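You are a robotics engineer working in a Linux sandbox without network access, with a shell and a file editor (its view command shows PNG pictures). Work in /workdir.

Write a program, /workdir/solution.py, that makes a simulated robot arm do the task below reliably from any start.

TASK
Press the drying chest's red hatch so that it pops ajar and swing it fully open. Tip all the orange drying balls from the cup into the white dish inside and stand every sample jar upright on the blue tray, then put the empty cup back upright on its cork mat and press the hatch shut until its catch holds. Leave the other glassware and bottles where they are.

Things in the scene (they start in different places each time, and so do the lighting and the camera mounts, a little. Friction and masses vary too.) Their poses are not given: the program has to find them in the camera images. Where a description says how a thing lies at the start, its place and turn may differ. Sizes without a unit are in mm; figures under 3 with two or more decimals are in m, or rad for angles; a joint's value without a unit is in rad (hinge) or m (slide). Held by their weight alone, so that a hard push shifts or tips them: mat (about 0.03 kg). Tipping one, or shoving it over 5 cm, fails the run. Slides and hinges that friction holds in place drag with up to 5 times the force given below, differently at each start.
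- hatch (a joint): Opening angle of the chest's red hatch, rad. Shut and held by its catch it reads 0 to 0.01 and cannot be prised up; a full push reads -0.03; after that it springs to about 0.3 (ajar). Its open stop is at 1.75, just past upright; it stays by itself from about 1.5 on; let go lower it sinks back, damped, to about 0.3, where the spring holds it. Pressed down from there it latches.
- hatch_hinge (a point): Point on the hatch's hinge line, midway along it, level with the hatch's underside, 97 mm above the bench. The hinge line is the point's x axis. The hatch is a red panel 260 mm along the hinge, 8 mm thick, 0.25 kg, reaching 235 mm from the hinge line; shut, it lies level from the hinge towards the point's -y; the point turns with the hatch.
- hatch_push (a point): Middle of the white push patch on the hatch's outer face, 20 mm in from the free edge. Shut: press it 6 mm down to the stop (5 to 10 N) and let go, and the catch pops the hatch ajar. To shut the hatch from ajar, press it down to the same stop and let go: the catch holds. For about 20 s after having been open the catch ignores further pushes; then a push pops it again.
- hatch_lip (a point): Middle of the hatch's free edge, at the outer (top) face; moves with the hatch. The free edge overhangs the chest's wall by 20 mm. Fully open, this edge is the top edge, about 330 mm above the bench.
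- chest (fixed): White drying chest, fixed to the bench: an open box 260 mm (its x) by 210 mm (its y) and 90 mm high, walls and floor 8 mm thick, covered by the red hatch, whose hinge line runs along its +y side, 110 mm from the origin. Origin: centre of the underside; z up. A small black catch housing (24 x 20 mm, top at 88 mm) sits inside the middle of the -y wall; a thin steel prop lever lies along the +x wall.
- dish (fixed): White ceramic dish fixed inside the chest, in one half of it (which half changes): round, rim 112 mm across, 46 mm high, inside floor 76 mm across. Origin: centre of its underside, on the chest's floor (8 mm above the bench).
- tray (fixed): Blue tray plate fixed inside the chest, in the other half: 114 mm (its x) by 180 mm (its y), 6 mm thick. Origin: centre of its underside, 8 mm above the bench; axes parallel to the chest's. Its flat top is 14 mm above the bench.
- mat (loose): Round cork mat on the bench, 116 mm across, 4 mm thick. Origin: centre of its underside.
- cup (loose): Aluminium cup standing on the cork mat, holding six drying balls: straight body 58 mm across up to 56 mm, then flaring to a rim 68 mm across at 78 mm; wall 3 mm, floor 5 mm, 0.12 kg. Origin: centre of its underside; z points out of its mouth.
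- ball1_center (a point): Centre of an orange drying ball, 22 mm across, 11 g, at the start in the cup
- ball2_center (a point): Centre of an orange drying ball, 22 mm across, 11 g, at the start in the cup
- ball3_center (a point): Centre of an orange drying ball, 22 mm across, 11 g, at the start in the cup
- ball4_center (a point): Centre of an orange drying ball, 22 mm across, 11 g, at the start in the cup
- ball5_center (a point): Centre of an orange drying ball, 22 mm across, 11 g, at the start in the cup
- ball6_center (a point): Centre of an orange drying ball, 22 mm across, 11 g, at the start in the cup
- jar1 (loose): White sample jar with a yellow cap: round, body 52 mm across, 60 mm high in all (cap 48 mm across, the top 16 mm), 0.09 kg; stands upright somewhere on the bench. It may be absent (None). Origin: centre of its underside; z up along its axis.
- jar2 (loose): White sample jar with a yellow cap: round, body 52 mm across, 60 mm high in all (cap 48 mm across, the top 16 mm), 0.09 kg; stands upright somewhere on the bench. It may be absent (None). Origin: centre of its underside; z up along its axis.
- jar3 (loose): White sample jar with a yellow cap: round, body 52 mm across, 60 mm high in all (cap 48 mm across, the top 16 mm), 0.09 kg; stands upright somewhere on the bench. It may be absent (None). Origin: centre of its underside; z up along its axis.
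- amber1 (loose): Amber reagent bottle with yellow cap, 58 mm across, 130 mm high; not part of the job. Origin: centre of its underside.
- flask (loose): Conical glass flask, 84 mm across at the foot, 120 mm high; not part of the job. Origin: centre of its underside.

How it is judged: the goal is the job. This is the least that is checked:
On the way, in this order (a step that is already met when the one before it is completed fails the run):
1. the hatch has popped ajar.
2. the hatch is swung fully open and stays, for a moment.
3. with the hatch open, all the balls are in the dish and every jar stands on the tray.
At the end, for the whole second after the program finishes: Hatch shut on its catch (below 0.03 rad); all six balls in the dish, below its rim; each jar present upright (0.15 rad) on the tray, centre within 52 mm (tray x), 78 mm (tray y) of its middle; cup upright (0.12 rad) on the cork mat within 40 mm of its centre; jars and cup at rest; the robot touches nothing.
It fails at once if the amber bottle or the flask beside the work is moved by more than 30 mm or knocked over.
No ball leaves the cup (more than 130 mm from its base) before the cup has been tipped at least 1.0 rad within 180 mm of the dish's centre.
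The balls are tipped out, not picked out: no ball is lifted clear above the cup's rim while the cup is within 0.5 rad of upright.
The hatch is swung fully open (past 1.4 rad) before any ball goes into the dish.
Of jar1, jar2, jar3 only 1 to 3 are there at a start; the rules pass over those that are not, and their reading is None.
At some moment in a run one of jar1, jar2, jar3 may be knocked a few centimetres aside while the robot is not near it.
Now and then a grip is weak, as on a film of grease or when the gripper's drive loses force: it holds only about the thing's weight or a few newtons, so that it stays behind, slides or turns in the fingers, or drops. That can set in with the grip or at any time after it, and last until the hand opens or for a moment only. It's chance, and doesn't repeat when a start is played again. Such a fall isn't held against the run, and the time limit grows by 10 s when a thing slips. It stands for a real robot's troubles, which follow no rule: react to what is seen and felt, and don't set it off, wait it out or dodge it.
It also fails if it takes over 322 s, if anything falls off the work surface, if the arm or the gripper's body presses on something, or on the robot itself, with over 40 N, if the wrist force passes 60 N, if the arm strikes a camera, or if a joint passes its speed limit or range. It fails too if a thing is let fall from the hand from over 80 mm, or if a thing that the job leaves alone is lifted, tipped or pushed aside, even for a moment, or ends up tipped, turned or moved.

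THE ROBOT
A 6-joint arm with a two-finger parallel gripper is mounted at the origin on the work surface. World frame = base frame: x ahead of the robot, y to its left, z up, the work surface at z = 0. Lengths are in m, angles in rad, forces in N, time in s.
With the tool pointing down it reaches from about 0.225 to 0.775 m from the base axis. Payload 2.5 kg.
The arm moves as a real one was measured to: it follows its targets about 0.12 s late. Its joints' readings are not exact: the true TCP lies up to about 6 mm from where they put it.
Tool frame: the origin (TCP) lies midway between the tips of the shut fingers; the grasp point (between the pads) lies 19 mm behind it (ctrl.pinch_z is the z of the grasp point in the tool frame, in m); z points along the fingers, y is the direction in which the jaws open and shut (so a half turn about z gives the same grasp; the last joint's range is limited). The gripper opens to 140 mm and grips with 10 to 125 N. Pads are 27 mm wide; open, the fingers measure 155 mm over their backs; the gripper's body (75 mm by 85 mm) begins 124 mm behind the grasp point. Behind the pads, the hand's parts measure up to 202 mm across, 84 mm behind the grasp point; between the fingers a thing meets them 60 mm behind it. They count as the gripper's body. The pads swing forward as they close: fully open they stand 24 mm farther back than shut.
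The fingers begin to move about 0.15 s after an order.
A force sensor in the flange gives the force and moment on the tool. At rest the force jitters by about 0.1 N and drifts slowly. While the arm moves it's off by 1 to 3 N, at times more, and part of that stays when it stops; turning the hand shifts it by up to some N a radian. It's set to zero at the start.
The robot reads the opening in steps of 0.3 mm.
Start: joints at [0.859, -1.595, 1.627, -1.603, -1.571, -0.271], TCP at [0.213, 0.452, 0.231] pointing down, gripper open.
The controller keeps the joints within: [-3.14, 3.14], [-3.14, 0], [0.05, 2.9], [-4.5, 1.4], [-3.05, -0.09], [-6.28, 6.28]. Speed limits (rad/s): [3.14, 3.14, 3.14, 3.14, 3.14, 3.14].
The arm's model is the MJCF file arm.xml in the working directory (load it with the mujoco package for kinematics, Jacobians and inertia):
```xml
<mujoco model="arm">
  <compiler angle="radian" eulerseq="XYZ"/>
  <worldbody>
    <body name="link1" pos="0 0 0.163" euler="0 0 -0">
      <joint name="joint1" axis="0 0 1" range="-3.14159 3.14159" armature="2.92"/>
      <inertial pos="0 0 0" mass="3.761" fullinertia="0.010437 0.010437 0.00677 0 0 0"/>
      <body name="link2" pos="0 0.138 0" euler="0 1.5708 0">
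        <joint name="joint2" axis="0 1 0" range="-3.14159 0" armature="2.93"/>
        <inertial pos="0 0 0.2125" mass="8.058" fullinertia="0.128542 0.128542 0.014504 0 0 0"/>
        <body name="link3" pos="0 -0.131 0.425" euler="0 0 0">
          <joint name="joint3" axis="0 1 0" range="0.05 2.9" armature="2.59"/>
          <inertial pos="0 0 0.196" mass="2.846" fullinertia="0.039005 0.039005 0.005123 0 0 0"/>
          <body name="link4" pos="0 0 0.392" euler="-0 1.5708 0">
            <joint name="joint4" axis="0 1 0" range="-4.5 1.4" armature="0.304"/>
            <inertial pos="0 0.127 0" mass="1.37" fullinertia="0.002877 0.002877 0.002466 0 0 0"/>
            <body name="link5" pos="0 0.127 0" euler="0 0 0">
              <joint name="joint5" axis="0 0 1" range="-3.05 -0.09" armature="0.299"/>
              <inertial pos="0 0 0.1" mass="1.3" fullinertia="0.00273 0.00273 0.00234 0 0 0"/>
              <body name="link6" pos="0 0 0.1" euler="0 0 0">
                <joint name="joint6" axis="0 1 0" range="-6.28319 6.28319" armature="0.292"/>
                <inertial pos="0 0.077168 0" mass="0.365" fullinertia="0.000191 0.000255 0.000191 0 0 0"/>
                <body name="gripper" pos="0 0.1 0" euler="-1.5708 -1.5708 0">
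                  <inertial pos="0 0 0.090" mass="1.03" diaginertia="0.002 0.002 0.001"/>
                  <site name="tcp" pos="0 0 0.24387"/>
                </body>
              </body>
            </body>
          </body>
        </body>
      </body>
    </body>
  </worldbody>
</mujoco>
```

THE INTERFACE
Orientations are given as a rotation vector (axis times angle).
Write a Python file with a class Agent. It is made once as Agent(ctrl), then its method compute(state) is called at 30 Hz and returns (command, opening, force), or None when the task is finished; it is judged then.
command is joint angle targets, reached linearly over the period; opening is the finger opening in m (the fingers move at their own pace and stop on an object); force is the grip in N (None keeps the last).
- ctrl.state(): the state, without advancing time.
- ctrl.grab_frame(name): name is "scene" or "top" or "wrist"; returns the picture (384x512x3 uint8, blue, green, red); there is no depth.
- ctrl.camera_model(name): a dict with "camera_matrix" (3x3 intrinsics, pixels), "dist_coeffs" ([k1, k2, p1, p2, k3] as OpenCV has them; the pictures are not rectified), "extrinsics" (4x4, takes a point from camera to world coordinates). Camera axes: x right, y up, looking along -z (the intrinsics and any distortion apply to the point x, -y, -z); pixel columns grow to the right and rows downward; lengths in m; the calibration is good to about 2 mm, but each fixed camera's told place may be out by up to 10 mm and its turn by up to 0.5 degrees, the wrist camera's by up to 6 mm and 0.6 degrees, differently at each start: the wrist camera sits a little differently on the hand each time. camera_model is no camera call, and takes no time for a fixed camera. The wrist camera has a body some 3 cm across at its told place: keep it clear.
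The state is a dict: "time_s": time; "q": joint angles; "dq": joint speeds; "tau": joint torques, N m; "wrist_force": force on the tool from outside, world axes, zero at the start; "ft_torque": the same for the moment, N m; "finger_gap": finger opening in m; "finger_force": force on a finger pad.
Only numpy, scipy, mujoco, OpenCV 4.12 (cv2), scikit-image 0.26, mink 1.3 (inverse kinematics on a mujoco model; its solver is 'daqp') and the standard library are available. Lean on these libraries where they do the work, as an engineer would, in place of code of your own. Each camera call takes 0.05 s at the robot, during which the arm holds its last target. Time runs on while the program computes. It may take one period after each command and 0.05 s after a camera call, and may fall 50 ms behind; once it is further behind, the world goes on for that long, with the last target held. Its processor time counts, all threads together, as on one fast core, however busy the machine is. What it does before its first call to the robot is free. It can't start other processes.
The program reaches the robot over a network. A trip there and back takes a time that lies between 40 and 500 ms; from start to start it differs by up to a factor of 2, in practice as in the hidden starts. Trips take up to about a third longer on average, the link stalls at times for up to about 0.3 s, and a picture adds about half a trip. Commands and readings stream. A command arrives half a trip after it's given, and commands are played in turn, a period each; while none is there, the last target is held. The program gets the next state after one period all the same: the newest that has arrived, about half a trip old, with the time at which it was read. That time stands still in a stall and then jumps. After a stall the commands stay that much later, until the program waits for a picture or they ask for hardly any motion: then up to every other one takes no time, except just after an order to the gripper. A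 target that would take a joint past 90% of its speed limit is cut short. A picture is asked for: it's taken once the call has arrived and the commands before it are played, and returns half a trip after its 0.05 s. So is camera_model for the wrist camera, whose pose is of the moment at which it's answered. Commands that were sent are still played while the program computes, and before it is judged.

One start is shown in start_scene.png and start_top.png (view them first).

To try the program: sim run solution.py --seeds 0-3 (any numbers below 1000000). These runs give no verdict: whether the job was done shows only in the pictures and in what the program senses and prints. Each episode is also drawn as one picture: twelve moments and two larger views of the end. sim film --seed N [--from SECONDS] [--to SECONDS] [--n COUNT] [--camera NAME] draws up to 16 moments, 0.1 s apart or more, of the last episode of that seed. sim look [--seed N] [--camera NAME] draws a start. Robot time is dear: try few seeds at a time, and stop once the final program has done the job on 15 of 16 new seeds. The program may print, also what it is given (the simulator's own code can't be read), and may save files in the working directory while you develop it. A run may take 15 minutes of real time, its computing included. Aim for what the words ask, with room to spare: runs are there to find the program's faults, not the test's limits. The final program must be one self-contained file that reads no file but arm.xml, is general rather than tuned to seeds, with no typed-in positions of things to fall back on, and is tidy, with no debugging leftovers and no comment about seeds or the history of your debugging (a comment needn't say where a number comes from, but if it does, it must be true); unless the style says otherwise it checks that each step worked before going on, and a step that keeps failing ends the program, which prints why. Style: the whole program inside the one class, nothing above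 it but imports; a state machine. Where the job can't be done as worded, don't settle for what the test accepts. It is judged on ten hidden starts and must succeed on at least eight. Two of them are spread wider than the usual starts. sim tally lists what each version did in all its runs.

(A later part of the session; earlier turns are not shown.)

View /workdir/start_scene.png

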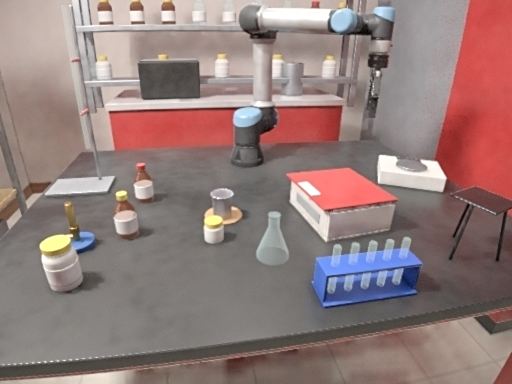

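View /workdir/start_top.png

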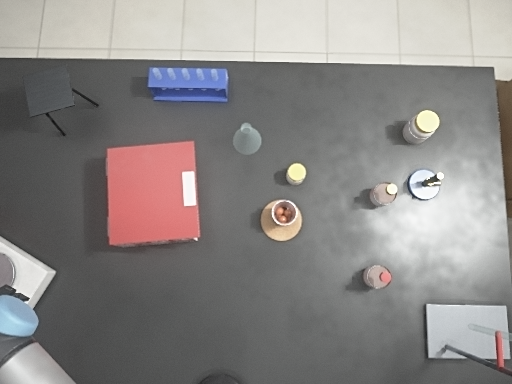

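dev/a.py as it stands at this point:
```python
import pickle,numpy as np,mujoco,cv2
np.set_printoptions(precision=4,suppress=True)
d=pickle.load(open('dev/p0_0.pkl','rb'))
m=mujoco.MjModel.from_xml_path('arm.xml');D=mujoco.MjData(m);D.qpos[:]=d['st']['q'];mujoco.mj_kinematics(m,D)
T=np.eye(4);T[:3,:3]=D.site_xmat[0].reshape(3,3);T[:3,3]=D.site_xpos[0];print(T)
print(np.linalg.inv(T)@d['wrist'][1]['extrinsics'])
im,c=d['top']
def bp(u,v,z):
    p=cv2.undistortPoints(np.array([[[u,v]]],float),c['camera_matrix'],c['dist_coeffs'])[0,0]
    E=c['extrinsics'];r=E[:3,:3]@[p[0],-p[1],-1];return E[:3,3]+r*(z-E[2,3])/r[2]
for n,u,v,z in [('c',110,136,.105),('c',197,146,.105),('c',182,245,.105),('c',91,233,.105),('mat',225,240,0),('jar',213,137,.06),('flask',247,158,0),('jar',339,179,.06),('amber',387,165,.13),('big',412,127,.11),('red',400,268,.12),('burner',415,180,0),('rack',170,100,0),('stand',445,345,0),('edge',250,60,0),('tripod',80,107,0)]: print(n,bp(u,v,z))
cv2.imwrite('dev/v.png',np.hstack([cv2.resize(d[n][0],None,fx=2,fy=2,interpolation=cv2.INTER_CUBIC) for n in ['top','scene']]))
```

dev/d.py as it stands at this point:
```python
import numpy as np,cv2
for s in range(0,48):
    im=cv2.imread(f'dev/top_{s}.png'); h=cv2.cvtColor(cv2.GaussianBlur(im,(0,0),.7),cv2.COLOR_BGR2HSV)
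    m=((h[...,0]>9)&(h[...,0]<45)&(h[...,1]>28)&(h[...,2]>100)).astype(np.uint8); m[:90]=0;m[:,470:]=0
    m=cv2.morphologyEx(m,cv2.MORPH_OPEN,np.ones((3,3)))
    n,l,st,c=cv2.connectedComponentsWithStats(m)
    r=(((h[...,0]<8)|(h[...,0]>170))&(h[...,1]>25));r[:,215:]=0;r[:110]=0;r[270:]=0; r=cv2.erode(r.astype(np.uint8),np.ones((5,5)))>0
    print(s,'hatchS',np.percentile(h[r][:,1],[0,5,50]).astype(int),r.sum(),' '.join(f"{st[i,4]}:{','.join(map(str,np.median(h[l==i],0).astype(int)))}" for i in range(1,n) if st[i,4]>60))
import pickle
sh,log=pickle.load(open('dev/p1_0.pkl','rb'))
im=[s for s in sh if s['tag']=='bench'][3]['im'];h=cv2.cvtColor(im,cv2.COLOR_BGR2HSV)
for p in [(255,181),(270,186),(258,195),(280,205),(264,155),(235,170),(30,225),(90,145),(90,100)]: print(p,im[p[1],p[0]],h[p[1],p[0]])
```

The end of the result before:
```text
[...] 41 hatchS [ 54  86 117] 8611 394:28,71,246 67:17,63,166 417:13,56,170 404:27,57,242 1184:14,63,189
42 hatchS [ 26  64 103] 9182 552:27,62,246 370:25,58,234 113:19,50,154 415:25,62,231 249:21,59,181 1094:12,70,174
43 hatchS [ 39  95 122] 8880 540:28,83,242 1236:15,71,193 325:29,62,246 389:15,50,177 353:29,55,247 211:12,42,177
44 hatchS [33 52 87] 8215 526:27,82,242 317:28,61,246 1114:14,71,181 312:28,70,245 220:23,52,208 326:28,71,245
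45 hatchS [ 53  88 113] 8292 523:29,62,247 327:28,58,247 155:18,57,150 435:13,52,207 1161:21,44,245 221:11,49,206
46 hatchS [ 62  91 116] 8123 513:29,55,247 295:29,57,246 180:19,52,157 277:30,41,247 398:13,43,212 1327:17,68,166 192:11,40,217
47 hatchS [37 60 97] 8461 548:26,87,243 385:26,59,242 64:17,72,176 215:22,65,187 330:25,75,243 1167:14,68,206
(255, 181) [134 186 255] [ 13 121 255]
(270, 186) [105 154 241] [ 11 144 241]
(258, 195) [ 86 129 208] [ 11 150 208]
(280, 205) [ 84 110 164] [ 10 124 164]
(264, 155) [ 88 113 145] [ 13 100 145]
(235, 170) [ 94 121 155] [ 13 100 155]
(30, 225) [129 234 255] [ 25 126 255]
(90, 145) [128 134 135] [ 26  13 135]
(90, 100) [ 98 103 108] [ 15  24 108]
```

```bash
cd /workdir; cat > solution.py <<'E'
"""Open the drying chest, load it with the jars and the balls, and shut it again."""
from collections import Counter
from itertools import product

import cv2
import mink
import mujoco
import numpy as np
from scipy.interpolate import CubicSpline
from scipy.optimize import least_squares
from scipy.spatial.transform import Rotation


class Agent:
    """A state machine. Each state is a generator method that yields once per control
    period and returns the next state.

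    A hand pose is (x, y, z, heading, lean) of the grasp point. The heading points to the
    side that carries the camera, a positive lean moves the wrist to that side, and the jaws
    always open level. The chest's frame has x along the hinge and y towards the hinge.
    """

    class Failure(Exception):
        """The job cannot go on."""

    PERIOD = 1 / 30
    TRIES = 4
    REACH = (0.24, 0.82)
    BASE_TURN_LIMIT = 1.2       # keeps a leaning hand's elbow over the part of the bench in view

    HINGE_Y, HINGE_Z = 0.110, 0.097
    HATCH_HALF, HATCH_LENGTH, HATCH_TOP = 0.130, 0.235, 0.105
    PATCH_Y, STOP_Z = -0.105, 0.0985
    TRAY_Z, DISH_Z, DISH_R = 0.014, 0.054, 0.056
    MAT_Z, MAT_R = 0.004, 0.058
    CUP_H, CUP_R, RIM_R = 0.078, 0.029, 0.034
    JAR_H, JAR_R, CAP_R = 0.060, 0.026, 0.024
    BALL_R, BALLS = 0.011, 6

    OPEN = 0.14
    JAR_FORCE, CUP_FORCE = 20, 30
    CARRY_Z = 0.145             # underside of a carried thing, above the tallest bottle
    FINGER_ROW = 203            # the fingers show below this row of the wrist picture
    POUR_START, POUR_END = 0.6, 1.88

    def __init__(self, ctrl):
        self.ctrl = ctrl
        self.arm = mujoco.MjModel.from_xml_path("arm.xml")
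        self.config = mink.Configuration(self.arm)
        self.task = mink.FrameTask("tcp", "site", 1.0, 0.3, lm_damping=1e-2)
        self.state = self.q = self.pose = None
        self.opening, self.force = self.OPEN, self.JAR_FORCE
        self.mount = None               # the wrist camera in the tool frame
        self.top_fix = np.eye(4)        # correction of the top camera's told pose
        self.z_error = 0.0              # height by the joint readings minus true height
        self.chest = self.tray = self.dish = self.mat = None
        self.obstacles = []             # (x, y, radius, height) of things to be left alone
        self.jars = []                  # (x, y) of jars still on the bench
        self.seated = []                # (x, y) of jars on the tray
        self.slots = []                 # (x, y) of the places on the tray
        self.cup = self.target = self.grip = None
        self.held_gap = None
        self.failures = Counter()
        self.running = self.find_chest()

    def compute(self, state):
        self.state = state
        if self.q is None:
            self.q = np.array(state["q"])
            tool = self.tool_frame(self.q)
            self.pose = np.r_[self.grasp_point(self.q), np.arctan2(tool[1, 0], tool[0, 0]), 0]
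        while True:
            try:
                next(self.running)
                return self.q, self.opening, self.force
            except StopIteration as end:
                if end.value is None:
                    self.say("done")
                    return None
                self.say(end.value.__name__)
                self.running = end.value()
            except self.Failure as failure:
                self.say(f"giving up: {failure}")
                return None

    def say(self, text):
        print(f"{self.state['time_s']:6.1f} s  {text}")

    def retry(self, next_state, why):
        """Count a failed check and go to next_state, unless it has failed too often."""
        self.failures[why] += 1
        if self.failures[why] >= self.TRIES:
            raise self.Failure(why)
        self.say(f"retrying: {why}")
        return next_state

    # ------------------------------------------------------------------ states: looking

    def find_chest(self):
        """Find the chest from above, then calibrate both cameras on its hatch."""
        told = self.ctrl.camera_model("wrist")
        self.mount = np.linalg.inv(self.tool_frame(self.q)) @ told["extrinsics"]
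        self.wrist_model = told
        self.top_fix = np.eye(4)
        top = yield from self.look("top")
        self.chest = self.rough_chest(top)
        if self.chest is None:
            return self.retry(self.find_chest, "no red hatch in the top picture")
        self.chest, _, _ = self.fit_hatch([top], free_mount=False)
        seen_from_top = self.chest_frame()
        views = []
        for turn, aside in ((np.pi, (-0.06, 0)), (np.pi / 2, (0, -0.06)), (0, (-0.06, 0))):
            above = self.in_chest(*aside, 0)[:2]
            yield from self.move(self.view_pose(above, 0.55, self.front + turn))
            views.append((yield from self.look("wrist")))
        self.chest, correction, inliers = self.fit_hatch(views, free_mount=True)
        if inliers < 0.6:
            yield from self.move(self.view_pose(self.chest[:2] * 0.6, 0.55, self.front))
            return self.retry(self.find_chest, "the hatch's outline does not fit the pictures")
        self.mount = self.mount @ correction
        self.top_fix = self.chest_frame() @ np.linalg.inv(seen_from_top)
        self.first_top = dict(top, pose=self.top_fix @ top["pose"])
        return self.survey_bench

    def survey_bench(self):
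        """Map the mat, the jars and everything that must not be touched."""
        top = self.first_top
        self.mat = self.find_mat(top)
        if self.mat is None:
            raise self.Failure("no cork mat in the top picture")
        self.cup = self.mat
        spread = np.array([self.mat] + [b["centre"] for b in self.caps(top)])
        middle = (spread.min(0) + spread.max(0)) / 2
        views = []
        for shift in (-0.08, 0.08):
            yield from self.move(self.view_pose(middle + (shift, 0), 0.55, 0))
            views.append((yield from self.look("wrist")))
        self.map_bench(views + [top])
        if not 1 <= len(self.jars) <= 3:
            return self.retry(self.survey_bench, "did not find one to three jars")
        self.jar_count = len(self.jars)
        return self.pop_hatch

    # ------------------------------------------------------------------ states: the hatch

    def pop_hatch(self):
        self.opening = 0
        yield from self.move(self.hatch_tip(0, self.PATCH_Y, 0.2))
        yield from self.press_patch()
        angle = yield from self.measure_hatch()
        if angle < 0.15:
            return self.retry(self.pop_hatch, "the hatch did not pop ajar")
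        self.ajar = angle
        return self.swing_hatch

    def swing_hatch(self):
        """Slide the shut fingers under the lip and lift it along its arc."""
        def under(angle, radius, below):
            return self.hatch_tip(-0.035, *self.on_hatch(angle, radius, -below), lean=np.pi / 4)

        self.opening = 0
        outside = under(self.ajar, 0.275, 0.03)
        yield from self.move(self.raised(outside, 0.24))
        yield from self.move(outside)
        yield from self.move(under(self.ajar, 0.21, 0.03), speed=0.1)
        arc = [under(a, 0.21, np.interp(a, (0.3, 1.2), (0.03, 0.01)))
               for a in np.linspace(self.ajar, 1.68, 20)[1:]]
        yield from self.move(*arc, speed=0.11)
        yield from self.wait(0.3)
        yield from self.move(self.hatch_tip(0, 0.03, 0.31))
        self.opening = self.OPEN
        view = yield from self.look_in_chest()
        self.tray = self.find_tray(view)
        if self.tray is None:
            self.opening = 0
            yield from self.wait(2)
            self.ajar = yield from self.measure_hatch()
            again = self.swing_hatch if self.ajar > 0.15 else self.pop_hatch
            return self.retry(again, "the hatch did not stay open")
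        self.dish = self.find_dish(view)
        self.slots = self.lay_out_slots()
        return self.choose_jar

    def lower_hatch(self):
        """Reach behind the open hatch and follow it down to where the spring holds it."""
        def behind(angle, clear):
            reach = 0.008 + 0.0135 * np.sin(angle) + clear
            return self.hatch_tip(0, *self.on_hatch(angle, 0.21, reach))

        self.opening = 0
        start = behind(1.75, 0.025)
        yield from self.move(self.raised(self.pose, 0.385))
        yield from self.move(self.raised(start, 0.385))
        yield from self.move(start)
        yield from self.move(*[behind(a, 0.006) for a in np.linspace(1.7, 0.4, 18)], speed=0.09)
        return self.latch_hatch

    def latch_hatch(self):
        arc = [self.hatch_tip(0, *self.on_hatch(a, 0.215, 0.012)) for a in np.linspace(0.4, 0.05, 6)]
        yield from self.move(*arc, speed=0.06)
        yield from self.press_patch()
        angle = yield from self.measure_hatch()
        if angle > 0.1:
            return self.retry(self.latch_hatch, "the catch did not hold")
        return None

    def press_patch(self):
        """Press the patch to its stop, which also tells the arm's error in height."""
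        yield from self.move(self.hatch_tip(0, self.PATCH_Y, self.HATCH_TOP + 0.009), speed=0.15)
        if (yield from self.feel_down(0.026, force=13, lead=0.0016)):
            yield from self.wait(0.3)
            self.z_error = self.tool_frame(self.state["q"])[2, 3] - self.STOP_Z
            self.pose[:3] = self.grasp_point(self.q)
        yield from self.move(self.hatch_tip(0, self.PATCH_Y, 0.21), speed=0.12)

    def measure_hatch(self):
        yield from self.move(self.hatch_tip(0, 0, 0.24))
        view = yield from self.look("wrist")
        return self.hatch_angle(view)

    # ------------------------------------------------------------------ states: the jars

    def choose_jar(self):
        if not self.jars:
            return self.pick_cup
        self.jars.sort(key=lambda xy: np.linalg.norm(xy - self.chest[:2]))
        self.target = self.jars.pop(0)
        return self.pick_jar
        yield

    def pick_jar(self):
        self.opening = self.OPEN
        for _ in range(3):
            view = yield from self.look_down_at(self.target)
            found = [b for b in self.caps(view) if self.is_upright_jar(b)]
            cap = self.nearest(found, self.target, 0.12)
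            if cap is None:
                return self.retry(self.pick_jar, "lost sight of a jar")
            moved = np.linalg.norm(cap["centre"] - self.target)
            self.target = cap["centre"]
            if moved < 0.025:
                break
        options = [(np.r_[self.target, height, self.front + turn, 0], gap,
                    0.002 * abs(turn) + 0.3 * (height - 0.032) + 0.6 * (0.08 - gap))
                   for height, gap, turn in product((0.032, 0.046), (0.08, 0.066),
                                                    np.radians(np.arange(-90, 90, 15)))]
        pose, gap = self.best_grasp(options)
        self.grip = pose[2]
        if not (yield from self.grasp(pose, gap, self.JAR_FORCE, 2 * self.JAR_R)):
            return self.retry(self.pick_jar, "missed a jar")
        return self.place_jar

    def place_jar(self):
        carry = self.CARRY_Z + self.grip
        slot = self.slots[len(self.seated)]
        yield from self.move(self.raised(self.pose, carry), speed=0.2)
        yield from self.move(np.r_[slot, carry, self.front, 0])
        yield from self.look("wrist")
        yield from self.move(self.raised(self.pose, self.TRAY_Z + self.grip + 0.005), speed=0.15)
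        yield from self.feel_down(0.012, force=4, lead=0.0013)
        yield from self.release(0.064)
        yield from self.move(self.raised(self.pose, 0.17), speed=0.2)
        self.seated.append(slot)
        self.opening = self.OPEN
        yield from self.look_in_chest()
        return self.choose_jar

    # ------------------------------------------------------------------ states: the cup

    def pick_cup(self):
        self.opening = self.OPEN
        view = yield from self.look_down_at(self.mat)
        self.mat = self.find_ring([view], self.mat, 0.03, self.MAT_Z, [self.MAT_R])[0]
        self.cup = self.find_ring([view], self.mat, 0.035, self.MAT_Z + self.CUP_H,
                                  [self.RIM_R, self.RIM_R - 0.003])[0]
        pose, gap = self.plan_cup_grasp()
        self.grip = pose.copy()
        if not (yield from self.grasp(pose, gap, self.CUP_FORCE, 2 * self.CUP_R)):
            return self.retry(self.pick_cup, "missed the cup")
        return self.pour

    def pour(self):
        lifted, staged, *tipping = self.pour_poses(self.grip)
        yield from self.move(lifted, speed=0.15)
        yield from self.look("wrist")
        yield from self.move(staged, speed=0.2, turn_speed=1.0)
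        yield from self.move(*tipping[:4], speed=0.12, turn_speed=0.6)
        yield from self.look("wrist")
        yield from self.move(*tipping[4:], speed=0.05, turn_speed=0.22)
        yield from self.wait(1.0)
        yield from self.look("wrist")
        yield from self.move(*tipping[-2::-1], staged, speed=0.15, turn_speed=0.8)
        yield from self.move(lifted)
        yield from self.look("wrist")
        return self.return_cup

    def return_cup(self):
        yield from self.move(self.raised(self.grip, self.grip[2] + 0.005), speed=0.15)
        yield from self.feel_down(0.012, force=4, lead=0.0013)
        yield from self.release(0.084)
        yield from self.move(*self.way_out(self.pose), speed=0.15)
        self.opening = self.OPEN
        yield from self.look_down_at(self.mat)
        yield from self.look_in_chest()
        return self.lower_hatch

    def pour_poses(self, grip):
        """Poses from the lifted cup to the tipped one, whose lip stays low over the dish."""
        height, lean = grip[2] - self.MAT_Z, grip[4]
        dish_x, dish_y = self.to_chest(self.dish)
        poses = [self.raised(grip, self.CARRY_Z + height),
                 np.r_[self.in_chest(dish_x, dish_y, self.CARRY_Z + height + 0.01),
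                       self.front, lean + self.POUR_START]]
        for tip in np.linspace(0.8, self.POUR_END, 13):
            lip_y = dish_y + 0.010
            lip_z = self.DISH_Z + 0.009 + max(0, 0.05 / np.tan(tip) - 0.002)
            back = self.CUP_H - height
            y = lip_y + back * np.sin(tip) + self.RIM_R * np.cos(tip)
            z = lip_z - back * np.cos(tip) + self.RIM_R * np.sin(tip)
            poses.append(np.r_[self.in_chest(dish_x, y, z), self.front, lean + tip])
        return poses

    def plan_cup_grasp(self):
        """A leaning grasp below the flare from which the whole pour can be made."""
        options = [(np.r_[self.cup, self.MAT_Z + height, self.front + turn, -np.radians(lean)], gap,
                    0.002 * abs(turn) + 0.0006 * (55 - lean) + 0.6 * (0.086 - gap))
                   for (lean, height), gap, turn in product(
                       ((55, 0.035), (45, 0.032), (38, 0.030)), (0.086, 0.076),
                       np.radians(np.arange(-195, 210, 15)))]
        world = self.world(2 * self.CUP_R, with_cup=False)

        def can_pour(pose, q):
            path = self.route(pose, q, self.pour_poses(pose))
            return path is not None and self.clearance(world, path) > 0.004

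        return self.best_grasp(options, with_cup=False, check=can_pour)

    # ------------------------------------------------------------------ grasping

    def way_out(self, pose):
        """Poses that take the open hand from a grasp up to travelling height."""
        back = pose.copy()
        back[:3] -= 0.06 * self.rotation(pose)[:, 2]
        return [back, self.raised(back, 0.19)]

    def best_grasp(self, options, with_cup=True, check=None):
        """Of (pose, opening, cost) options, the reachable one with the most room."""
        worlds = {gap: self.world(gap, with_cup) for gap in {option[1] for option in options}}
        paths, ranked = {}, []
        for pose, gap, cost in options:
            key = pose.tobytes()
            if key not in paths:
                back, above = self.way_out(pose)
                start = self.route(self.pose, self.q, [above], step=4)
                paths[key] = None if start is None else self.route(above, start[-1], [back, pose])
            path = paths[key]
            if path is not None and np.abs(path[:, 0]).max() < self.BASE_TURN_LIMIT:
                room = self.clearance(worlds[gap], path)
                if room > 0.001:
                    ranked.append((min(room, 0.025) - cost, pose, gap, path[-1], room))
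        for _, pose, gap, q, room in sorted(ranked, key=lambda entry: -entry[0]):
            if check is None or check(pose, q):
                self.say(f"grasp {pose.round(3)} gap {gap} room {room:.3f}")
                return pose, gap
        raise self.Failure("there is no room to grasp")

    def grasp(self, pose, gap, force, width):
        """Close on a thing of the given width; back off if it is not in the fingers."""
        back, above = self.way_out(pose)
        self.opening = gap
        yield from self.move(above)
        yield from self.move(back, speed=0.2)
        yield from self.move(pose, speed=0.1)
        yield from self.settle()
        self.opening, self.force = 0, force
        yield from self.wait_for_fingers(lambda now: now < gap - 0.003)
        self.held_gap = self.state["finger_gap"]
        if abs(self.held_gap - width) < 0.006:
            return True
        yield from self.release(gap)
        yield from self.move(back, above, speed=0.15)
        return False

    def release(self, gap):
        self.opening, self.held_gap = gap, None
        yield from self.wait_for_fingers(lambda now: now > gap - 0.002)

    def wait_for_fingers(self, arrived):
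        """Wait until the fingers are at rest at an opening that satisfies arrived."""
        deadline = self.state["time_s"] + 3
        gap, since = self.state["finger_gap"], self.state["time_s"]
        while self.state["time_s"] < deadline:
            yield
            if abs(self.state["finger_gap"] - gap) > 0.0005:
                gap, since = self.state["finger_gap"], self.state["time_s"]
            elif arrived(gap) and self.state["time_s"] > since + 0.25:
                return

    # ------------------------------------------------------------------ motion

    def move(self, *poses, speed=0.35, turn_speed=1.6):
        """Move smoothly through the poses."""
        path = self.route(self.pose, self.q, poses)
        if path is None:
            raise self.Failure(f"cannot reach {np.round(poses[-1], 2)}")
        steps = np.diff(self.interpolate(self.pose, poses), axis=0)
        times = np.max([np.linalg.norm(steps[:, :3], axis=1) / speed,
                        np.linalg.norm(steps[:, 3:], axis=1) / turn_speed,
                        np.abs(np.diff(path, axis=0)).max(1) / 1.7], axis=0)
        times = np.r_[0, np.cumsum(times + 1e-4)]
        spline = CubicSpline(times, path)
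        ramp = np.hanning(17)
        cruise = np.ones(int(times[-1] / self.PERIOD) + 1)
        progress = np.cumsum(np.convolve(cruise, ramp))
        for self.q in spline(progress / progress[-1] * times[-1]):
            yield
        self.pose = np.array(poses[-1], float)

    def feel_down(self, depth, force, lead):
        """Go down until the wrist feels the force. The target never leads the measured
        height by more than lead, which bounds the force however late the readings are."""
        yield from self.settle()
        rest = []
        for _ in range(5):
            rest.append(self.state["wrist_force"][2])
            yield
        floor = self.pose[2] - depth
        deadline = self.state["time_s"] + 20
        while self.state["wrist_force"][2] - np.mean(rest) < force:
            height = self.grasp_point(self.state["q"])[2]
            if height < floor + 0.0003 or self.state["time_s"] > deadline:
                return False
            self.pose[2] = max(floor, self.pose[2] - 0.008 * self.PERIOD, height - lead)
            self.q = self.solve(self.pose, self.q, tolerance=1e-5)
            yield
        return True

    def wait(self, seconds):
        for _ in range(round(seconds / self.PERIOD)):
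            yield

    def settle(self):
        for _ in range(75):
            if np.abs(self.state["q"] - self.q).max() < 0.0006:
                return
            yield

    def look_down_at(self, xy):
        heading = np.arctan2(xy[1], xy[0]) - 0.7
        yield from self.move(self.view_pose(xy, 0.40, heading))
        return (yield from self.look("wrist"))

    def look_in_chest(self):
        yield from self.move(self.hatch_tip(0, 0.045, 0.2))
        return (yield from self.look("wrist"))

    # ------------------------------------------------------------------ kinematics

    def tool_frame(self, q):
        self.config.update(q)
        return self.config.get_transform_frame_to_world("tcp", "site").as_matrix()

    def grasp_point(self, q):
        return self.tool_frame(q)[:3] @ (0, 0, self.ctrl.pinch_z, 1) - (0, 0, self.z_error)

    @staticmethod
    def rotation(pose):
        return Rotation.from_euler("ZYX", (pose[3], pose[4], np.pi)).as_matrix()

    @staticmethod
    def raised(pose, z):
        return np.r_[pose[:2], z, pose[3:]]

    def solve(self, pose, q, tolerance=2e-4):
        """Joint angles near q for the pose, or None."""
        target = np.eye(4)
        target[:3, :3] = self.rotation(pose)
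        target[:3, 3] = pose[:3] - self.ctrl.pinch_z * target[:3, 2] + (0, 0, self.z_error)
        self.task.set_target(mink.SE3.from_matrix(target))
        self.config.update(q)
        for _ in range(15):
            if np.abs(self.task.compute_error(self.config)).max() < tolerance:
                return self.config.q
            velocity = mink.solve_ik(self.config, [self.task], 1.0, "daqp", 1e-9, limits=[])
            self.config.integrate_inplace(velocity, 1.0)
        return None

    @staticmethod
    def interpolate(start, poses, step=1):
        dense = [np.array(start, float)]
        for pose in poses:
            count = np.abs((pose - dense[-1]) / (0.025, 0.025, 0.025, 0.15, 0.15)).max() / step
            dense.extend(np.linspace(dense[-1], pose, int(count) + 2)[1:])
        return np.array(dense)

    def route(self, start, q, poses, step=1):
        """Joint path along straight lines through the poses, or None if out of range."""
        low, high = self.arm.jnt_range.T
        path = [q]
        for pose in self.interpolate(start, poses, step)[1:]:
            q = self.solve(pose, q)
            if q is None or np.any(q < low + 0.08) or np.any(q > high - 0.08):
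                return None
            path.append(q)
        return np.array(path)

    @property
    def front(self):
        """Heading from the hinge towards the hatch's lip."""
        return self.chest[2] - np.pi / 2

    def chest_frame(self, chest=None):
        x, y, yaw = self.chest if chest is None else chest
        frame = np.eye(4)
        frame[:3, :3] = Rotation.from_euler("z", yaw).as_matrix()
        frame[:2, 3] = x, y
        return frame

    def in_chest(self, x, y, z):
        """World points from coordinates in the chest's frame."""
        return np.stack(np.broadcast_arrays(x, y, z, 1.0), -1) @ self.chest_frame()[:3].T

    def to_chest(self, xy):
        return (xy - self.chest[:2]) @ self.chest_frame()[:2, :2]

    def on_hatch(self, angle, radius, above):
        """Chest (y, z) of a point at radius from the hinge, above the hatch's underside."""
        return (self.HINGE_Y - radius * np.cos(angle) + above * np.sin(angle),
                self.HINGE_Z + radius * np.sin(angle) + above * np.cos(angle))

    def hatch_tip(self, x, y, z, lean=0.0):
        """Pose, square to the chest, with the fingertips at the chest coordinates."""
        pose = np.r_[self.in_chest(x, y, z), self.front, lean]
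        pose[:3] += self.ctrl.pinch_z * self.rotation(pose)[:, 2]
        return pose

    def view_pose(self, xy, height, heading):
        """Pose that has the wrist camera at the height straight above xy."""
        pose = np.r_[xy, height, heading, 0]
        pose[:3] -= self.rotation(pose) @ (self.mount[:3, 3] - (0, 0, self.ctrl.pinch_z))
        return pose

    def lay_out_slots(self):
        x, y = self.to_chest(self.tray)
        inward = -np.sign(x)
        places = {1: [(0.004, 0)], 2: [(0.004, 0.042), (0.004, -0.042)],
                  3: [(0.003, 0.059), (0.003, -0.059), (0.018, 0)]}[self.jar_count]
        return [self.in_chest(x + inward * dx, y + dy, 0)[:2] for dx, dy in places]

    # ------------------------------------------------------------------ collision model

    def world(self, gap, with_cup=True):
        """MuJoCo model of the arm, its hand opened to gap, and all that is known around it."""
        spec = mujoco.MjSpec.from_file("arm.xml")
        kind = mujoco.mjtGeom
        around, hand, arm = (0, 1), (3, 0), (1, 2)      # (contype, conaffinity)

        def add(body, shape, size, group, **place):
            body.add_geom(type=shape, size=np.resize(size, 3), contype=group[0],
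                          conaffinity=group[1], margin=0.013, **place)

        for name, radius, ends, group in (
                ("link2", 0.06, (0, 0, 0, 0, 0, 0.425), arm),
                ("link3", 0.045, (0, 0, 0, 0, 0, 0.392), arm),
                ("link4", 0.045, (0, 0, 0, 0, 0.127, 0), (1, 0)),
                ("link5", 0.045, (0, 0, -0.02, 0, 0, 0.1), (1, 0)),
                ("link6", 0.045, (0, -0.02, 0, 0, 0.08, 0), (1, 0))):
            add(spec.body(name), kind.mjGEOM_CAPSULE, radius, group, fromto=ends)
        gripper = spec.body("gripper")
        tip = self.arm.site("tcp").pos[2]
        recede = 0.1 - np.sqrt(0.01 - (gap / 2) ** 2)
        boxes = [((0.038, 0.043, 0.05), (0, 0, 0.05)),
                 ((0.019, max(gap / 2 + 0.034, 0.068), 0.05), (0, 0, tip - recede - 0.125))]
        for side in (-1, 1):
            boxes += [((0.0135, 0.004, 0.033), (0, side * (gap / 2 + 0.004), tip - recede - 0.033)),
                      ((0.0135, 0.011, 0.012), (0, side * (gap / 2 + 0.011), tip - recede - 0.066))]
        for size, pos in boxes:
            add(gripper, kind.mjGEOM_BOX, size, hand, pos=pos)
        add(gripper, kind.mjGEOM_SPHERE, 0.025, hand, pos=self.mount[:3, 3] + (0, 0, tip))

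        posts = self.obstacles + [(*xy, self.JAR_R, self.JAR_H) for xy in self.jars]
        posts += [(*xy, self.JAR_R, self.TRAY_Z + self.JAR_H) for xy in self.seated]
        posts += [(*self.cup, self.RIM_R, self.MAT_Z + self.CUP_H)] * with_cup
        for x, y, radius, height in posts:
            add(spec.worldbody, kind.mjGEOM_CYLINDER, (radius, height / 2), around,
                pos=(x, y, height / 2 + self.z_error))
        panels = [((0.004, 0.105, 0.045), (s * 0.126, 0, 0.045), 0) for s in (-1, 1)]
        panels += [((0.13, 0.004, 0.045), (0, s * 0.101, 0.045), 0) for s in (-1, 1)]
        panels += [((0.012, 0.01, 0.044), (0, -0.087, 0.044), 0),
                   ((0.004, 0.05, 0.015), (0.136, 0.06, 0.1), 0),
                   ((0.13, 0.1175, 0.008), (0, *self.on_hatch(1.72, 0.1175, 0.002)), -1.72)]
        for size, pos, pitch in panels:
            quat = Rotation.from_euler("ZX", (self.chest[2], pitch), False) if False else \
                Rotation.from_euler("ZYX", (self.chest[2], 0, pitch))
            add(spec.worldbody, kind.mjGEOM_BOX, size, around, quat=quat.as_quat(scalar_first=True),
                pos=self.in_chest(*pos) + (0, 0, self.z_error))
        model = spec.compile()
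        return model, mujoco.MjData(model)

    @staticmethod
    def clearance(world, path):
        model, data = world
        least = 0.025
        for data.qpos[:] in path:
            mujoco.mj_kinematics(model, data)
            mujoco.mj_collision(model, data)
            least = min(least, data.contact.dist.min(initial=1))
        return least

    # ------------------------------------------------------------------ pictures

    def look(self, name):
        """A picture with its camera's calibration, taken with the arm at rest."""
        yield from self.settle()
        image = self.ctrl.grab_frame(name)
        if name == "wrist":
            model, pose = self.wrist_model, self.tool_frame(self.q) @ self.mount
        else:
            model = self.ctrl.camera_model(name)
            pose = self.top_fix @ model["extrinsics"]
        yield
        return self.make_view(name, image, model, pose)

    def make_view(self, name, image, model, pose):
        smooth = cv2.GaussianBlur(image, (0, 0), 0.7)
        usable = np.zeros(image.shape[:2], np.uint8)
        usable[2:-2, 2:-2] = 1
        if name == "wrist":
            usable[self.FINGER_ROW:] = 0
            middle = image.shape[1] // 2
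            between = [(middle - 90, 200), (middle + 90, 200), (middle + 60, 335), (middle - 60, 335)]
            cv2.fillConvexPoly(usable, np.array(between), 1)
        blue, green, red = cv2.split(smooth.astype(np.float32))
        return dict(name=name, image=smooth, hsv=cv2.cvtColor(smooth, cv2.COLOR_BGR2HSV),
                    redness=red - green, usable=usable, pose=pose,
                    matrix=np.array(model["camera_matrix"]), distortion=np.array(model["dist_coeffs"]))

    @staticmethod
    def project(view, points):
        local = (points - view["pose"][:3, 3]) @ view["pose"][:3, :3] * (1, -1, -1)
        flat = np.clip(local[..., :2] / local[..., 2:], -1.3, 1.3)
        square = (flat ** 2).sum(-1, keepdims=True)
        k1, k2, _, _, k3 = view["distortion"]
        flat = flat * (1 + square * (k1 + square * (k2 + square * k3)))
        return flat * view["matrix"].diagonal()[:2] + view["matrix"][:2, 2]

    def sample(self, view, channel, points):
        """Values of a picture channel at a two-dimensional array of world points."""
        pixels = self.project(view, points).astype(np.float32)
        return cv2.remap(channel, pixels, None, cv2.INTER_LINEAR)

    @staticmethod
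    def unproject(view, pixels, z, pose=None):
        """World (x, y) of pixels that show things at the height z."""
        pose = view["pose"] if pose is None else pose
        flat = cv2.undistortPoints(np.reshape(pixels, (-1, 1, 2)).astype(float),
                                   view["matrix"], view["distortion"])[:, 0]
        rays = np.c_[flat[:, 0], -flat[:, 1], -np.ones(len(flat))] @ pose[:3, :3].T
        return pose[:2, 3] + rays[:, :2] * (z - pose[2, 3]) / rays[:, 2:]

    @staticmethod
    def colour(view, hue, saturation, value):
        """Mask of the hue range (which may wrap below 0) above a saturation and a value."""
        h, s, v = cv2.split(view["hsv"].astype(int))
        return ((h - hue[0]) % 180 <= hue[1] - hue[0]) & (s > saturation) & (v > value)

    def blobs(self, view, mask, z):
        """The mask's patches that are wholly in view, measured as if at the height z."""
        mask = cv2.morphologyEx(mask.astype(np.uint8), cv2.MORPH_OPEN, np.ones((3, 3)))
        pixel = (view["pose"][2, 3] - z) / view["matrix"][0, 0]
        found = []
        for contour in cv2.findContours(mask, cv2.RETR_EXTERNAL, cv2.CHAIN_APPROX_NONE)[0]:
            if len(contour) < 12 or not view["usable"][contour[:, 0, 1], contour[:, 0, 0]].all():
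                continue
            outline = cv2.convexHull((self.unproject(view, contour, z) * 1000).astype(np.float32))
            moments = cv2.moments(outline)
            middle, sides, angle = cv2.minAreaRect(outline)
            found.append(dict(centre=np.array([moments["m10"], moments["m01"]]) / moments["m00"] / 1000,
                              middle=np.array(middle) / 1000, pixel=contour[:, 0].mean(0),
                              width=min(sides) / 1000 + pixel, length=max(sides) / 1000 + pixel,
                              angle=np.radians(angle + 90 * (sides[0] < sides[1]))))
        return found

    @staticmethod
    def nearest(blobs, xy, within):
        near = [b for b in blobs if np.linalg.norm(b["centre"] - xy) < within]
        return min(near, key=lambda b: np.linalg.norm(b["centre"] - xy), default=None)

    def ring_scores(self, view, centre, half, z, radii, step, signed):
        """For a grid of centres, how much of the circles shows as an edge (0 to 1)."""
        count, pad = round(half / step), round(max(radii) / step) + 1
        ticks = np.arange(-count - pad, count + pad + 1) * step
        grid = np.stack(np.broadcast_arrays(centre[0] + ticks, centre[1] + ticks[:, None], z), -1)
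        grey = np.log(view["image"].astype(np.float32).mean(2) + 10)
        plan = self.sample(view, grey, grid)
        usable = cv2.erode(self.sample(view, view["usable"], grid), np.ones((5, 5)))
        slope_y, slope_x = np.array(np.gradient(plan)) * usable
        score, size = 0, 2 * count + 1
        for radius, angle in product(radii, np.linspace(0, 2 * np.pi, 48, endpoint=False)):
            column, row = (pad + round(radius / step * f(angle)) for f in (np.cos, np.sin))
            window = np.s_[row:row + size, column:column + size]
            inward = -slope_x[window] * np.cos(angle) - slope_y[window] * np.sin(angle)
            along = slope_x[window] * np.sin(angle) - slope_y[window] * np.cos(angle)
            edge = (inward if signed else np.abs(inward)) - np.abs(along)
            score = score + np.maximum(edge, 0) / (np.hypot(inward, along) + 0.04)
        return grid[pad:-pad, pad:-pad, :2], score / (48 * len(radii))

    def find_ring(self, views, centre, half, z, radii, step=0.001, signed=False, allowed=None):
        """Centre and score of the best level circle at the height z near centre."""
        maps = [self.ring_scores(view, centre, half, z, radii, step, signed) for view in views]
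        grid = maps[0][0]
        score = cv2.GaussianBlur(np.mean([m[1] for m in maps], axis=0), (0, 0), 0.8)
        if allowed is not None:
            score = score * allowed(grid)
        best = np.unravel_index(score.argmax(), score.shape)
        return grid[best], score[best]

    # ------------------------------------------------------------------ finding things

    def rough_chest(self, view):
        """Chest (x, y, yaw) from the red rectangle and the side that has the white patch."""
        panels = [b for b in self.blobs(view, self.colour(view, (-10, 7), 35, 50), self.HATCH_TOP)
                  if 0.2 < b["width"] and b["length"] < 0.31]
        if not panels:
            return None
        panel = min(panels, key=lambda b: np.linalg.norm(b["middle"]))
        ranked = []
        for yaw in panel["angle"] + np.arange(4) * np.pi / 2:
            yaw = np.angle(np.exp(1j * yaw))
            inset = self.HATCH_LENGTH / 2 - self.HINGE_Y
            chest = np.r_[panel["middle"] + inset * np.array([-np.sin(yaw), np.cos(yaw)]), yaw]
            points = np.array([[(x, self.PATCH_Y, self.HATCH_TOP, 1) for x in (-0.08, -0.02, 0.02, 0.08)]])
            red = self.sample(view, view["redness"], points @ self.chest_frame(chest)[:3].T)[0]
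            ranked.append((red @ (1, -1, -1, 1), tuple(chest)))
        return np.array(max(ranked)[1])

    def hatch_outline(self):
        """Points (x, y) round the shut hatch, clear of the patch, and their outward normals."""
        lip = self.HINGE_Y - self.HATCH_LENGTH
        xs, ys = np.linspace(-0.11, 0.11, 23), np.linspace(lip + 0.02, self.HINGE_Y - 0.02, 20)
        rows = [(x, self.HINGE_Y, 0, 1) for x in xs] + [(x, lip, 0, -1) for x in xs if abs(x) > 0.065]
        rows += [(side * self.HATCH_HALF, y, side, 0) for side in (-1, 1) for y in ys]
        return np.hsplit(np.array(rows), 2)

    def fit_hatch(self, views, free_mount):
        """Fit the chest's pose, and if asked a correction of the camera's mount, to the
        shut hatch's edges. Also returns the share of the edge points that fit."""
        points, normals = self.hatch_outline()
        offsets = np.linspace(-0.028, 0.028, 113)
        lines = points[:, None] + offsets[:, None] * normals[:, None]
        edges = []
        for view in views:
            world = self.in_chest(lines[..., 0], lines[..., 1], self.HATCH_TOP)
            red = self.sample(view, view["redness"], world)
            fall = -np.gradient(cv2.GaussianBlur(red, (13, 1), 2), axis=1)
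            edges.append(self.project(view, world[np.arange(len(world)), fall.argmax(1)]))

        def correction(values):
            frame = np.eye(4)
            frame[:3, :3] = Rotation.from_rotvec(values[6:] * free_mount).as_matrix()
            frame[:3, 3] = values[3:6] * free_mount
            return frame

        def misfit(values):
            turn = self.chest_frame(values[:3])[:2, :2]
            errors = []
            for view, pixels in zip(views, edges):
                seen = self.unproject(view, pixels, self.HATCH_TOP, view["pose"] @ correction(values))
                errors.append((((seen - values[:2]) @ turn - points) * normals).sum(1) * 1000)
            return np.r_[np.concatenate(errors), values[3:6] / 0.006, values[6:] / 0.006]

        values = np.r_[self.chest, np.zeros(6)]
        for loss in ("soft_l1", "cauchy"):
            values = least_squares(misfit, values, loss=loss, x_scale=0.01).x
        return values[:3], correction(values), np.mean(np.abs(misfit(values)[:-6]) < 2.5)

    def hatch_angle(self, view):
        """The angle, up to 0.6 rad, at which the hatch's outline best bounds the red."""
        points, normals = self.hatch_outline()
        angles = np.arange(-0.04, 0.6, 0.01)[:, None]
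        red, usable = [], 1
        for offset in (-0.003, 0.003):
            x, y = (points + offset * normals).T
            world = self.in_chest(x, *self.on_hatch(angles, self.HINGE_Y - y, 0.008))
            red.append(self.sample(view, view["redness"], world))
            usable = usable * self.sample(view, view["usable"], world)
        return angles[((red[0] - red[1]) * usable).sum(1).argmax(), 0]

    def in_reach(self, xy):
        distance = np.linalg.norm(xy, axis=-1)
        return (self.REACH[0] < distance) & (distance < self.REACH[1])

    def over_chest(self, xy, margin=0.0):
        return np.all(np.abs(self.to_chest(xy)) < (0.13 + margin, 0.105 + margin), axis=-1)

    def caps(self, view, floor=0.0):
        """Yellow patches within reach, measured at the height of a standing jar's cap."""
        limits = (20, 205) if view["name"] == "top" else (55, 110)
        found = self.blobs(view, self.colour(view, (22, 40), *limits), floor + self.JAR_H - 0.007)
        return [b for b in found if b["width"] > 0.012 and np.linalg.norm(b["centre"]) < 1.0]

    def is_upright_jar(self, cap):
        return 0.042 < cap["width"] < 0.058 and cap["length"] < 0.066

    def find_mat(self, view):
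        discs = [b for b in self.blobs(view, self.colour(view, (8, 27), 32, 70), self.MAT_Z)
                 if 0.085 < b["width"] and b["length"] < 0.14 and self.in_reach(b["centre"])]
        rings = [self.find_ring([view], b["centre"], 0.03, self.MAT_Z, [self.MAT_R], 0.002) for b in discs]
        return max(rings, key=lambda ring: ring[1])[0] if rings else None

    def map_bench(self, views):
        """Sort what stands on the bench into jars and obstacles; earlier views count first."""
        self.jars, self.obstacles = [], []

        def is_new(xy):
            known = self.jars + [self.mat] + [post[:2] for post in self.obstacles]
            return not self.over_chest(xy, 0.02) and np.linalg.norm(known - xy, axis=1).min() > 0.05

        for view in views:
            for cap in sorted(self.caps(view), key=lambda b: -b["width"]):
                tall = self.unproject(view, cap["pixel"], 0.12)[0]
                if self.is_upright_jar(cap) and self.in_reach(cap["centre"]):
                    if is_new(cap["centre"]):
                        self.jars.append(cap["centre"])
                elif cap["width"] > 0.024 and is_new(tall) and is_new(cap["centre"]):
                    self.obstacles.append((*tall, 0.045 if cap["width"] > 0.05 else 0.031, 0.132))
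            for cap in self.blobs(view, self.colour(view, (-10, 5), 70, 110), 0.115):
                if 0.018 < cap["width"] < 0.05 and is_new(cap["centre"]):
                    self.obstacles.append((*cap["centre"], 0.033, 0.132))
        for blue in self.blobs(views[-1], self.colour(views[-1], (100, 125), 60, 60), 0.02):
            if blue["width"] > 0.05:
                along = np.array([np.cos(blue["angle"]), np.sin(blue["angle"])])
                for offset in np.linspace(-0.5, 0.5, 5) * (blue["length"] - blue["width"]):
                    self.obstacles.append((*(blue["middle"] + offset * along), blue["width"] / 2, 0.14))

        def vacant(grid):
            free = self.in_reach(grid) & ~self.over_chest(grid, 0.03)
            for xy in self.jars + [self.mat] + [post[:2] for post in self.obstacles]:
                free &= np.linalg.norm(grid - xy, axis=-1) > 0.06
            return free

        flask, score = self.find_ring(views, self.mat, 0.45, 0.004, [0.041], 0.003, True, vacant)
        self.say(f"flask {flask.round(3)} {score:.2f} jars {np.round(self.jars, 3).tolist()}")
        for radius, height in ((0.043, 0.025), (0.036, 0.05), (0.027, 0.08), (0.018, 0.122)):
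            self.obstacles.append((*flask, radius, height))

    def find_tray(self, view):
        """Centre of the tray, or None if it is not wholly to be seen."""
        view = dict(view, usable=np.ones_like(view["usable"]))
        for blue in self.blobs(view, self.colour(view, (100, 125), 70, 50), self.TRAY_Z):
            if self.over_chest(blue["middle"]) and 0.09 < blue["width"] and 0.16 < blue["length"]:
                return blue["middle"]
        return None

    def find_dish(self, view):
        other_half = self.in_chest(-self.to_chest(self.tray)[0], 0, 0)[:2]
        return self.find_ring([view], other_half, 0.035, self.DISH_Z,
                              [self.DISH_R, self.DISH_R - 0.003])[0]
E
python - <<'E'
s=open('/workdir/solution.py').read()
s=s.replace('''Rotation.from_euler("ZX", (self.chest[2], pitch), False) if False else \\
                Rotation''','Rotation')
open('/workdir/solution.py','w').write(s)
E
cat > dev/t_top.py <<'E'
import sys,pickle,numpy as np,cv2,time,types
sys.path.insert(0,'.')
from solution import Agent
np.set_printoptions(precision=3,suppress=True,linewidth=150)
cm=pickle.load(open('dev/p0_0.pkl','rb'))['top'][1]
out=[]
for s in range(48):
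    a=Agent(types.SimpleNamespace(pinch_z=-.0188));a.state={'time_s':s}
    im=cv2.imread(f'dev/top_{s}.png');v=a.make_view('top',im,cm,cm['extrinsics'])
    a.chest=a.rough_chest(v)
    if a.chest is None: print(s,'nochest');out.append(im[40:330,60:470]);continue
    a.chest,_,inl=a.fit_hatch([v],False); a.mat=a.find_mat(v)
    if a.mat is None: print(s,'nomat');out.append(im[40:330,60:470]);continue
    a.say=lambda t:print(s,a.chest,round(inl,2),t[:27],len(a.jars),np.array([b['width'] for b in a.caps(v)]))
    a.map_bench([v])
    def circ(xy,r,z,c):
        t=np.linspace(0,6.3,30);P=np.c_[xy[0]+r*np.cos(t),xy[1]+r*np.sin(t),t*0+z];cv2.polylines(im,[a.project(v,P).round().astype(np.int32)],True,c)
    for j in a.jars: circ(j,.03,.06,(0,255,0))
    for o in a.obstacles: circ(o,o[2],0,(255,0,255))
    circ(a.mat,.058,0,(255,255,0));circ(a.in_chest(0,-.105,0),.01,.105,(255,0,0))
    out.append(im[40:330,60:470])
for k in (0,1): cv2.imwrite(f'dev/v{k}.png',np.vstack([np.hstack(out[24*k+i*4:24*k+i*4+4]) for i in range(6)]))
E
python dev/t_top.py
```

```text
0 [ 0.571  0.181 -0.153] 1.0 flask [ 0.672 -0.087] 0.58  3 [0.049 0.049 0.033 0.048 0.067]
1 [0.551 0.2   0.162] 0.59 flask [ 0.57  -0.035] 0.69  1 [0.03  0.049 0.066]
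2 [ 0.558  0.175 -0.142] 0.79 flask [ 0.721 -0.078] 0.52  3 [0.043 0.027 0.046 0.044 0.061]
3 [ 0.567  0.141 -0.008] 0.7 flask [ 0.794 -0.071] 0.42  3 [0.046 0.028 0.045 0.049 0.064]
4 [ 0.601  0.162 -0.236] 0.59 flask [ 0.716 -0.046] 0.55  3 [0.045 0.03  0.047 0.047 0.062]
5 [ 0.581  0.202 -0.06 ] 0.97 flask [ 0.724 -0.005] 0.54  3 [0.047 0.048 0.028 0.048 0.064]
6 [ 0.559  0.18  -0.056] 0.96 flask [ 0.736 -0.135] 0.55  1 [0.029 0.049 0.064]
7 [ 0.604  0.185 -0.207] 0.96 flask [ 0.713 -0.1  ] 0.31  1 [0.047 0.024 0.063]
8 [0.564 0.222 0.049] 0.99 flask [ 0.71 -0.04] 0.53 ja 1 [0.027 0.048 0.062]
9 [0.568 0.165 0.095] 0.59 flask [ 0.736 -0.098] 0.54  3 [0.049 0.027 0.049 0.05  0.065]
10 [ 0.613  0.171 -0.127] 0.77 flask [ 0.747 -0.033] 0.58  2 [0.03  0.049 0.047 0.066]
11 [ 0.542  0.157 -0.141] 0.59 flask [ 0.657 -0.077] 0.58  2 [0.04  0.044 0.044 0.03  0.066]
12 [ 0.555  0.213 -0.113] 0.99 flask [ 0.663 -0.054] 0.58  2 [0.045 0.024 0.046 0.061]
13 [ 0.583  0.194 -0.07 ] 0.75 flask [ 0.72  -0.067] 0.51  2 [0.027 0.046 0.044]
14 [0.603 0.182 0.081] 1.0 flask [ 0.717 -0.037] 0.51  3 [0.026 0.043 0.046 0.047 0.016 0.062]
15 [ 0.586  0.178 -0.163] 0.59 flask [ 0.742 -0.053] 0.45  2 [0.045 0.013 0.047]
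16 [ 0.586  0.158 -0.168] 0.59 flask [ 0.715 -0.073] 0.48  1 [0.046 0.014 0.027 0.063]
17 [ 0.589  0.147 -0.064] 0.97 flask [ 0.681 -0.046] 0.62  2 [0.047 0.03  0.049 0.064]
18 [ 0.582  0.173 -0.155] 0.59 flask [ 0.735 -0.038] 0.58  2 [0.041 0.043 0.044 0.014 0.03  0.064]
19 [ 0.553  0.211 -0.14 ] 0.6 flask [ 0.595 -0.553] 0.53  2 [0.045 0.027 0.047 0.061]
20 [0.563 0.192 0.004] 0.99 flask [ 0.717 -0.025] 0.53  1 [0.047 0.028 0.062]
21 [ 0.562  0.208 -0.114] 0.97 flask [ 0.664 -0.072] 0.45  1 [0.047 0.027 0.062]
22 [0.555 0.153 0.046] 0.95 flask [ 0.669 -0.071] 0.44  2 [0.047 0.044 0.025 0.064]
23 [ 0.597  0.181 -0.142] 0.6 flask [ 0.732 -0.017] 0.44  1 [0.046 0.027 0.014 0.062]
24 [ 0.558  0.159 -0.024] 0.84 flask [ 0.708 -0.089] 0.53  2 [0.049 0.027 0.046 0.064]
25 [ 0.561  0.147 -0.019] 0.59 flask [ 0.711 -0.073] 0.48  1 [0.046 0.027 0.014 0.041]
26 [0.576 0.154 0.041] 0.59 flask [ 0.681 -0.088] 0.63  1 [0.027 0.044 0.014 0.062]
27 [ 0.597  0.152 -0.083] 0.59 flask [ 0.76  -0.099] 0.39  1 [0.027 0.045 0.062]
28 [ 0.57   0.179 -0.16 ] 0.59 flask [ 0.705 -0.025] 0.53  3 [0.044 0.027 0.017 0.044 0.045 0.052]
29 [ 0.533  0.163 -0.055] 0.89 flask [ 0.722 -0.038] 0.46  3 [0.048 0.028 0.046 0.044 0.065]
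30 [0.53  0.179 0.042] 0.99 flask [ 0.711 -0.043] 0.53  2 [0.047 0.046 0.028 0.064]
31 [0.535 0.162 0.097] 0.59 flask [ 0.6   -0.149] 0.59  1 [0.027 0.046 0.062]
32 [ 0.558  0.191 -0.03 ] 0.96 flask [ 0.697 -0.006] 0.54  3 [0.027 0.047 0.049 0.05  0.062]
33 [ 0.586  0.178 -0.091] 0.9 flask [ 0.747 -0.016] 0.54  2 [0.049 0.03  0.014 0.047 0.071]
34 [0.541 0.194 0.013] 0.59 flask [ 0.679 -0.05 ] 0.53  1 [0.046 0.027]
35 [0.544 0.176 0.143] 1.0 flask [ 0.738 -0.077] 0.53  1 [0.048 0.03  0.066]
36 [ 0.557  0.198 -0.047] 0.9 flask [ 0.74  -0.063] 0.35  3 [0.025 0.046 0.046 0.047 0.061]
37 [0.556 0.171 0.075] 0.92 flask [ 0.599 -0.024] 0.66  2 [0.048 0.03  0.047 0.065]
38 [0.588 0.149 0.017] 0.71 flask [ 0.692 -0.095] 0.52  3 [0.046 0.046 0.027 0.016 0.045 0.026]
39 [ 0.566  0.185 -0.056] 0.59 flask [ 0.637 -0.083] 0.52  3 [0.045 0.025 0.043 0.043 0.062]
40 [ 0.563  0.169 -0.13 ] 0.59 flask [ 0.707 -0.1  ] 0.54  1 [0.047 0.027]
41 [0.601 0.201 0.088] 1.0 flask [ 0.713 -0.02 ] 0.31  1 [0.046 0.027]
42 [0.6   0.195 0.019] 0.92 flask [ 0.752 -0.021] 0.43  2 [0.024 0.046 0.045 0.061]
43 [0.579 0.161 0.083] 1.0 flask [ 0.693 -0.02 ] 0.60  2 [0.049 0.03  0.049 0.065]
44 [0.533 0.163 0.161] 0.7 flask [ 0.741 -0.044] 0.49  3 [0.044 0.029 0.047 0.048 0.062]
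45 [0.574 0.171 0.08 ] 0.85 flask [ 0.705 -0.025] 0.60  1 [0.058 0.03  0.014 0.049 0.069]
46 [0.603 0.153 0.046] 0.73 flask [ 0.707 -0.035] 0.62  2 [0.03  0.048 0.016 0.048 0.065]
47 [ 0.58   0.192 -0.095] 0.99 flask [ 0.746 -0.027] 0.39  2 [0.046 0.027 0.047 0.062]
```

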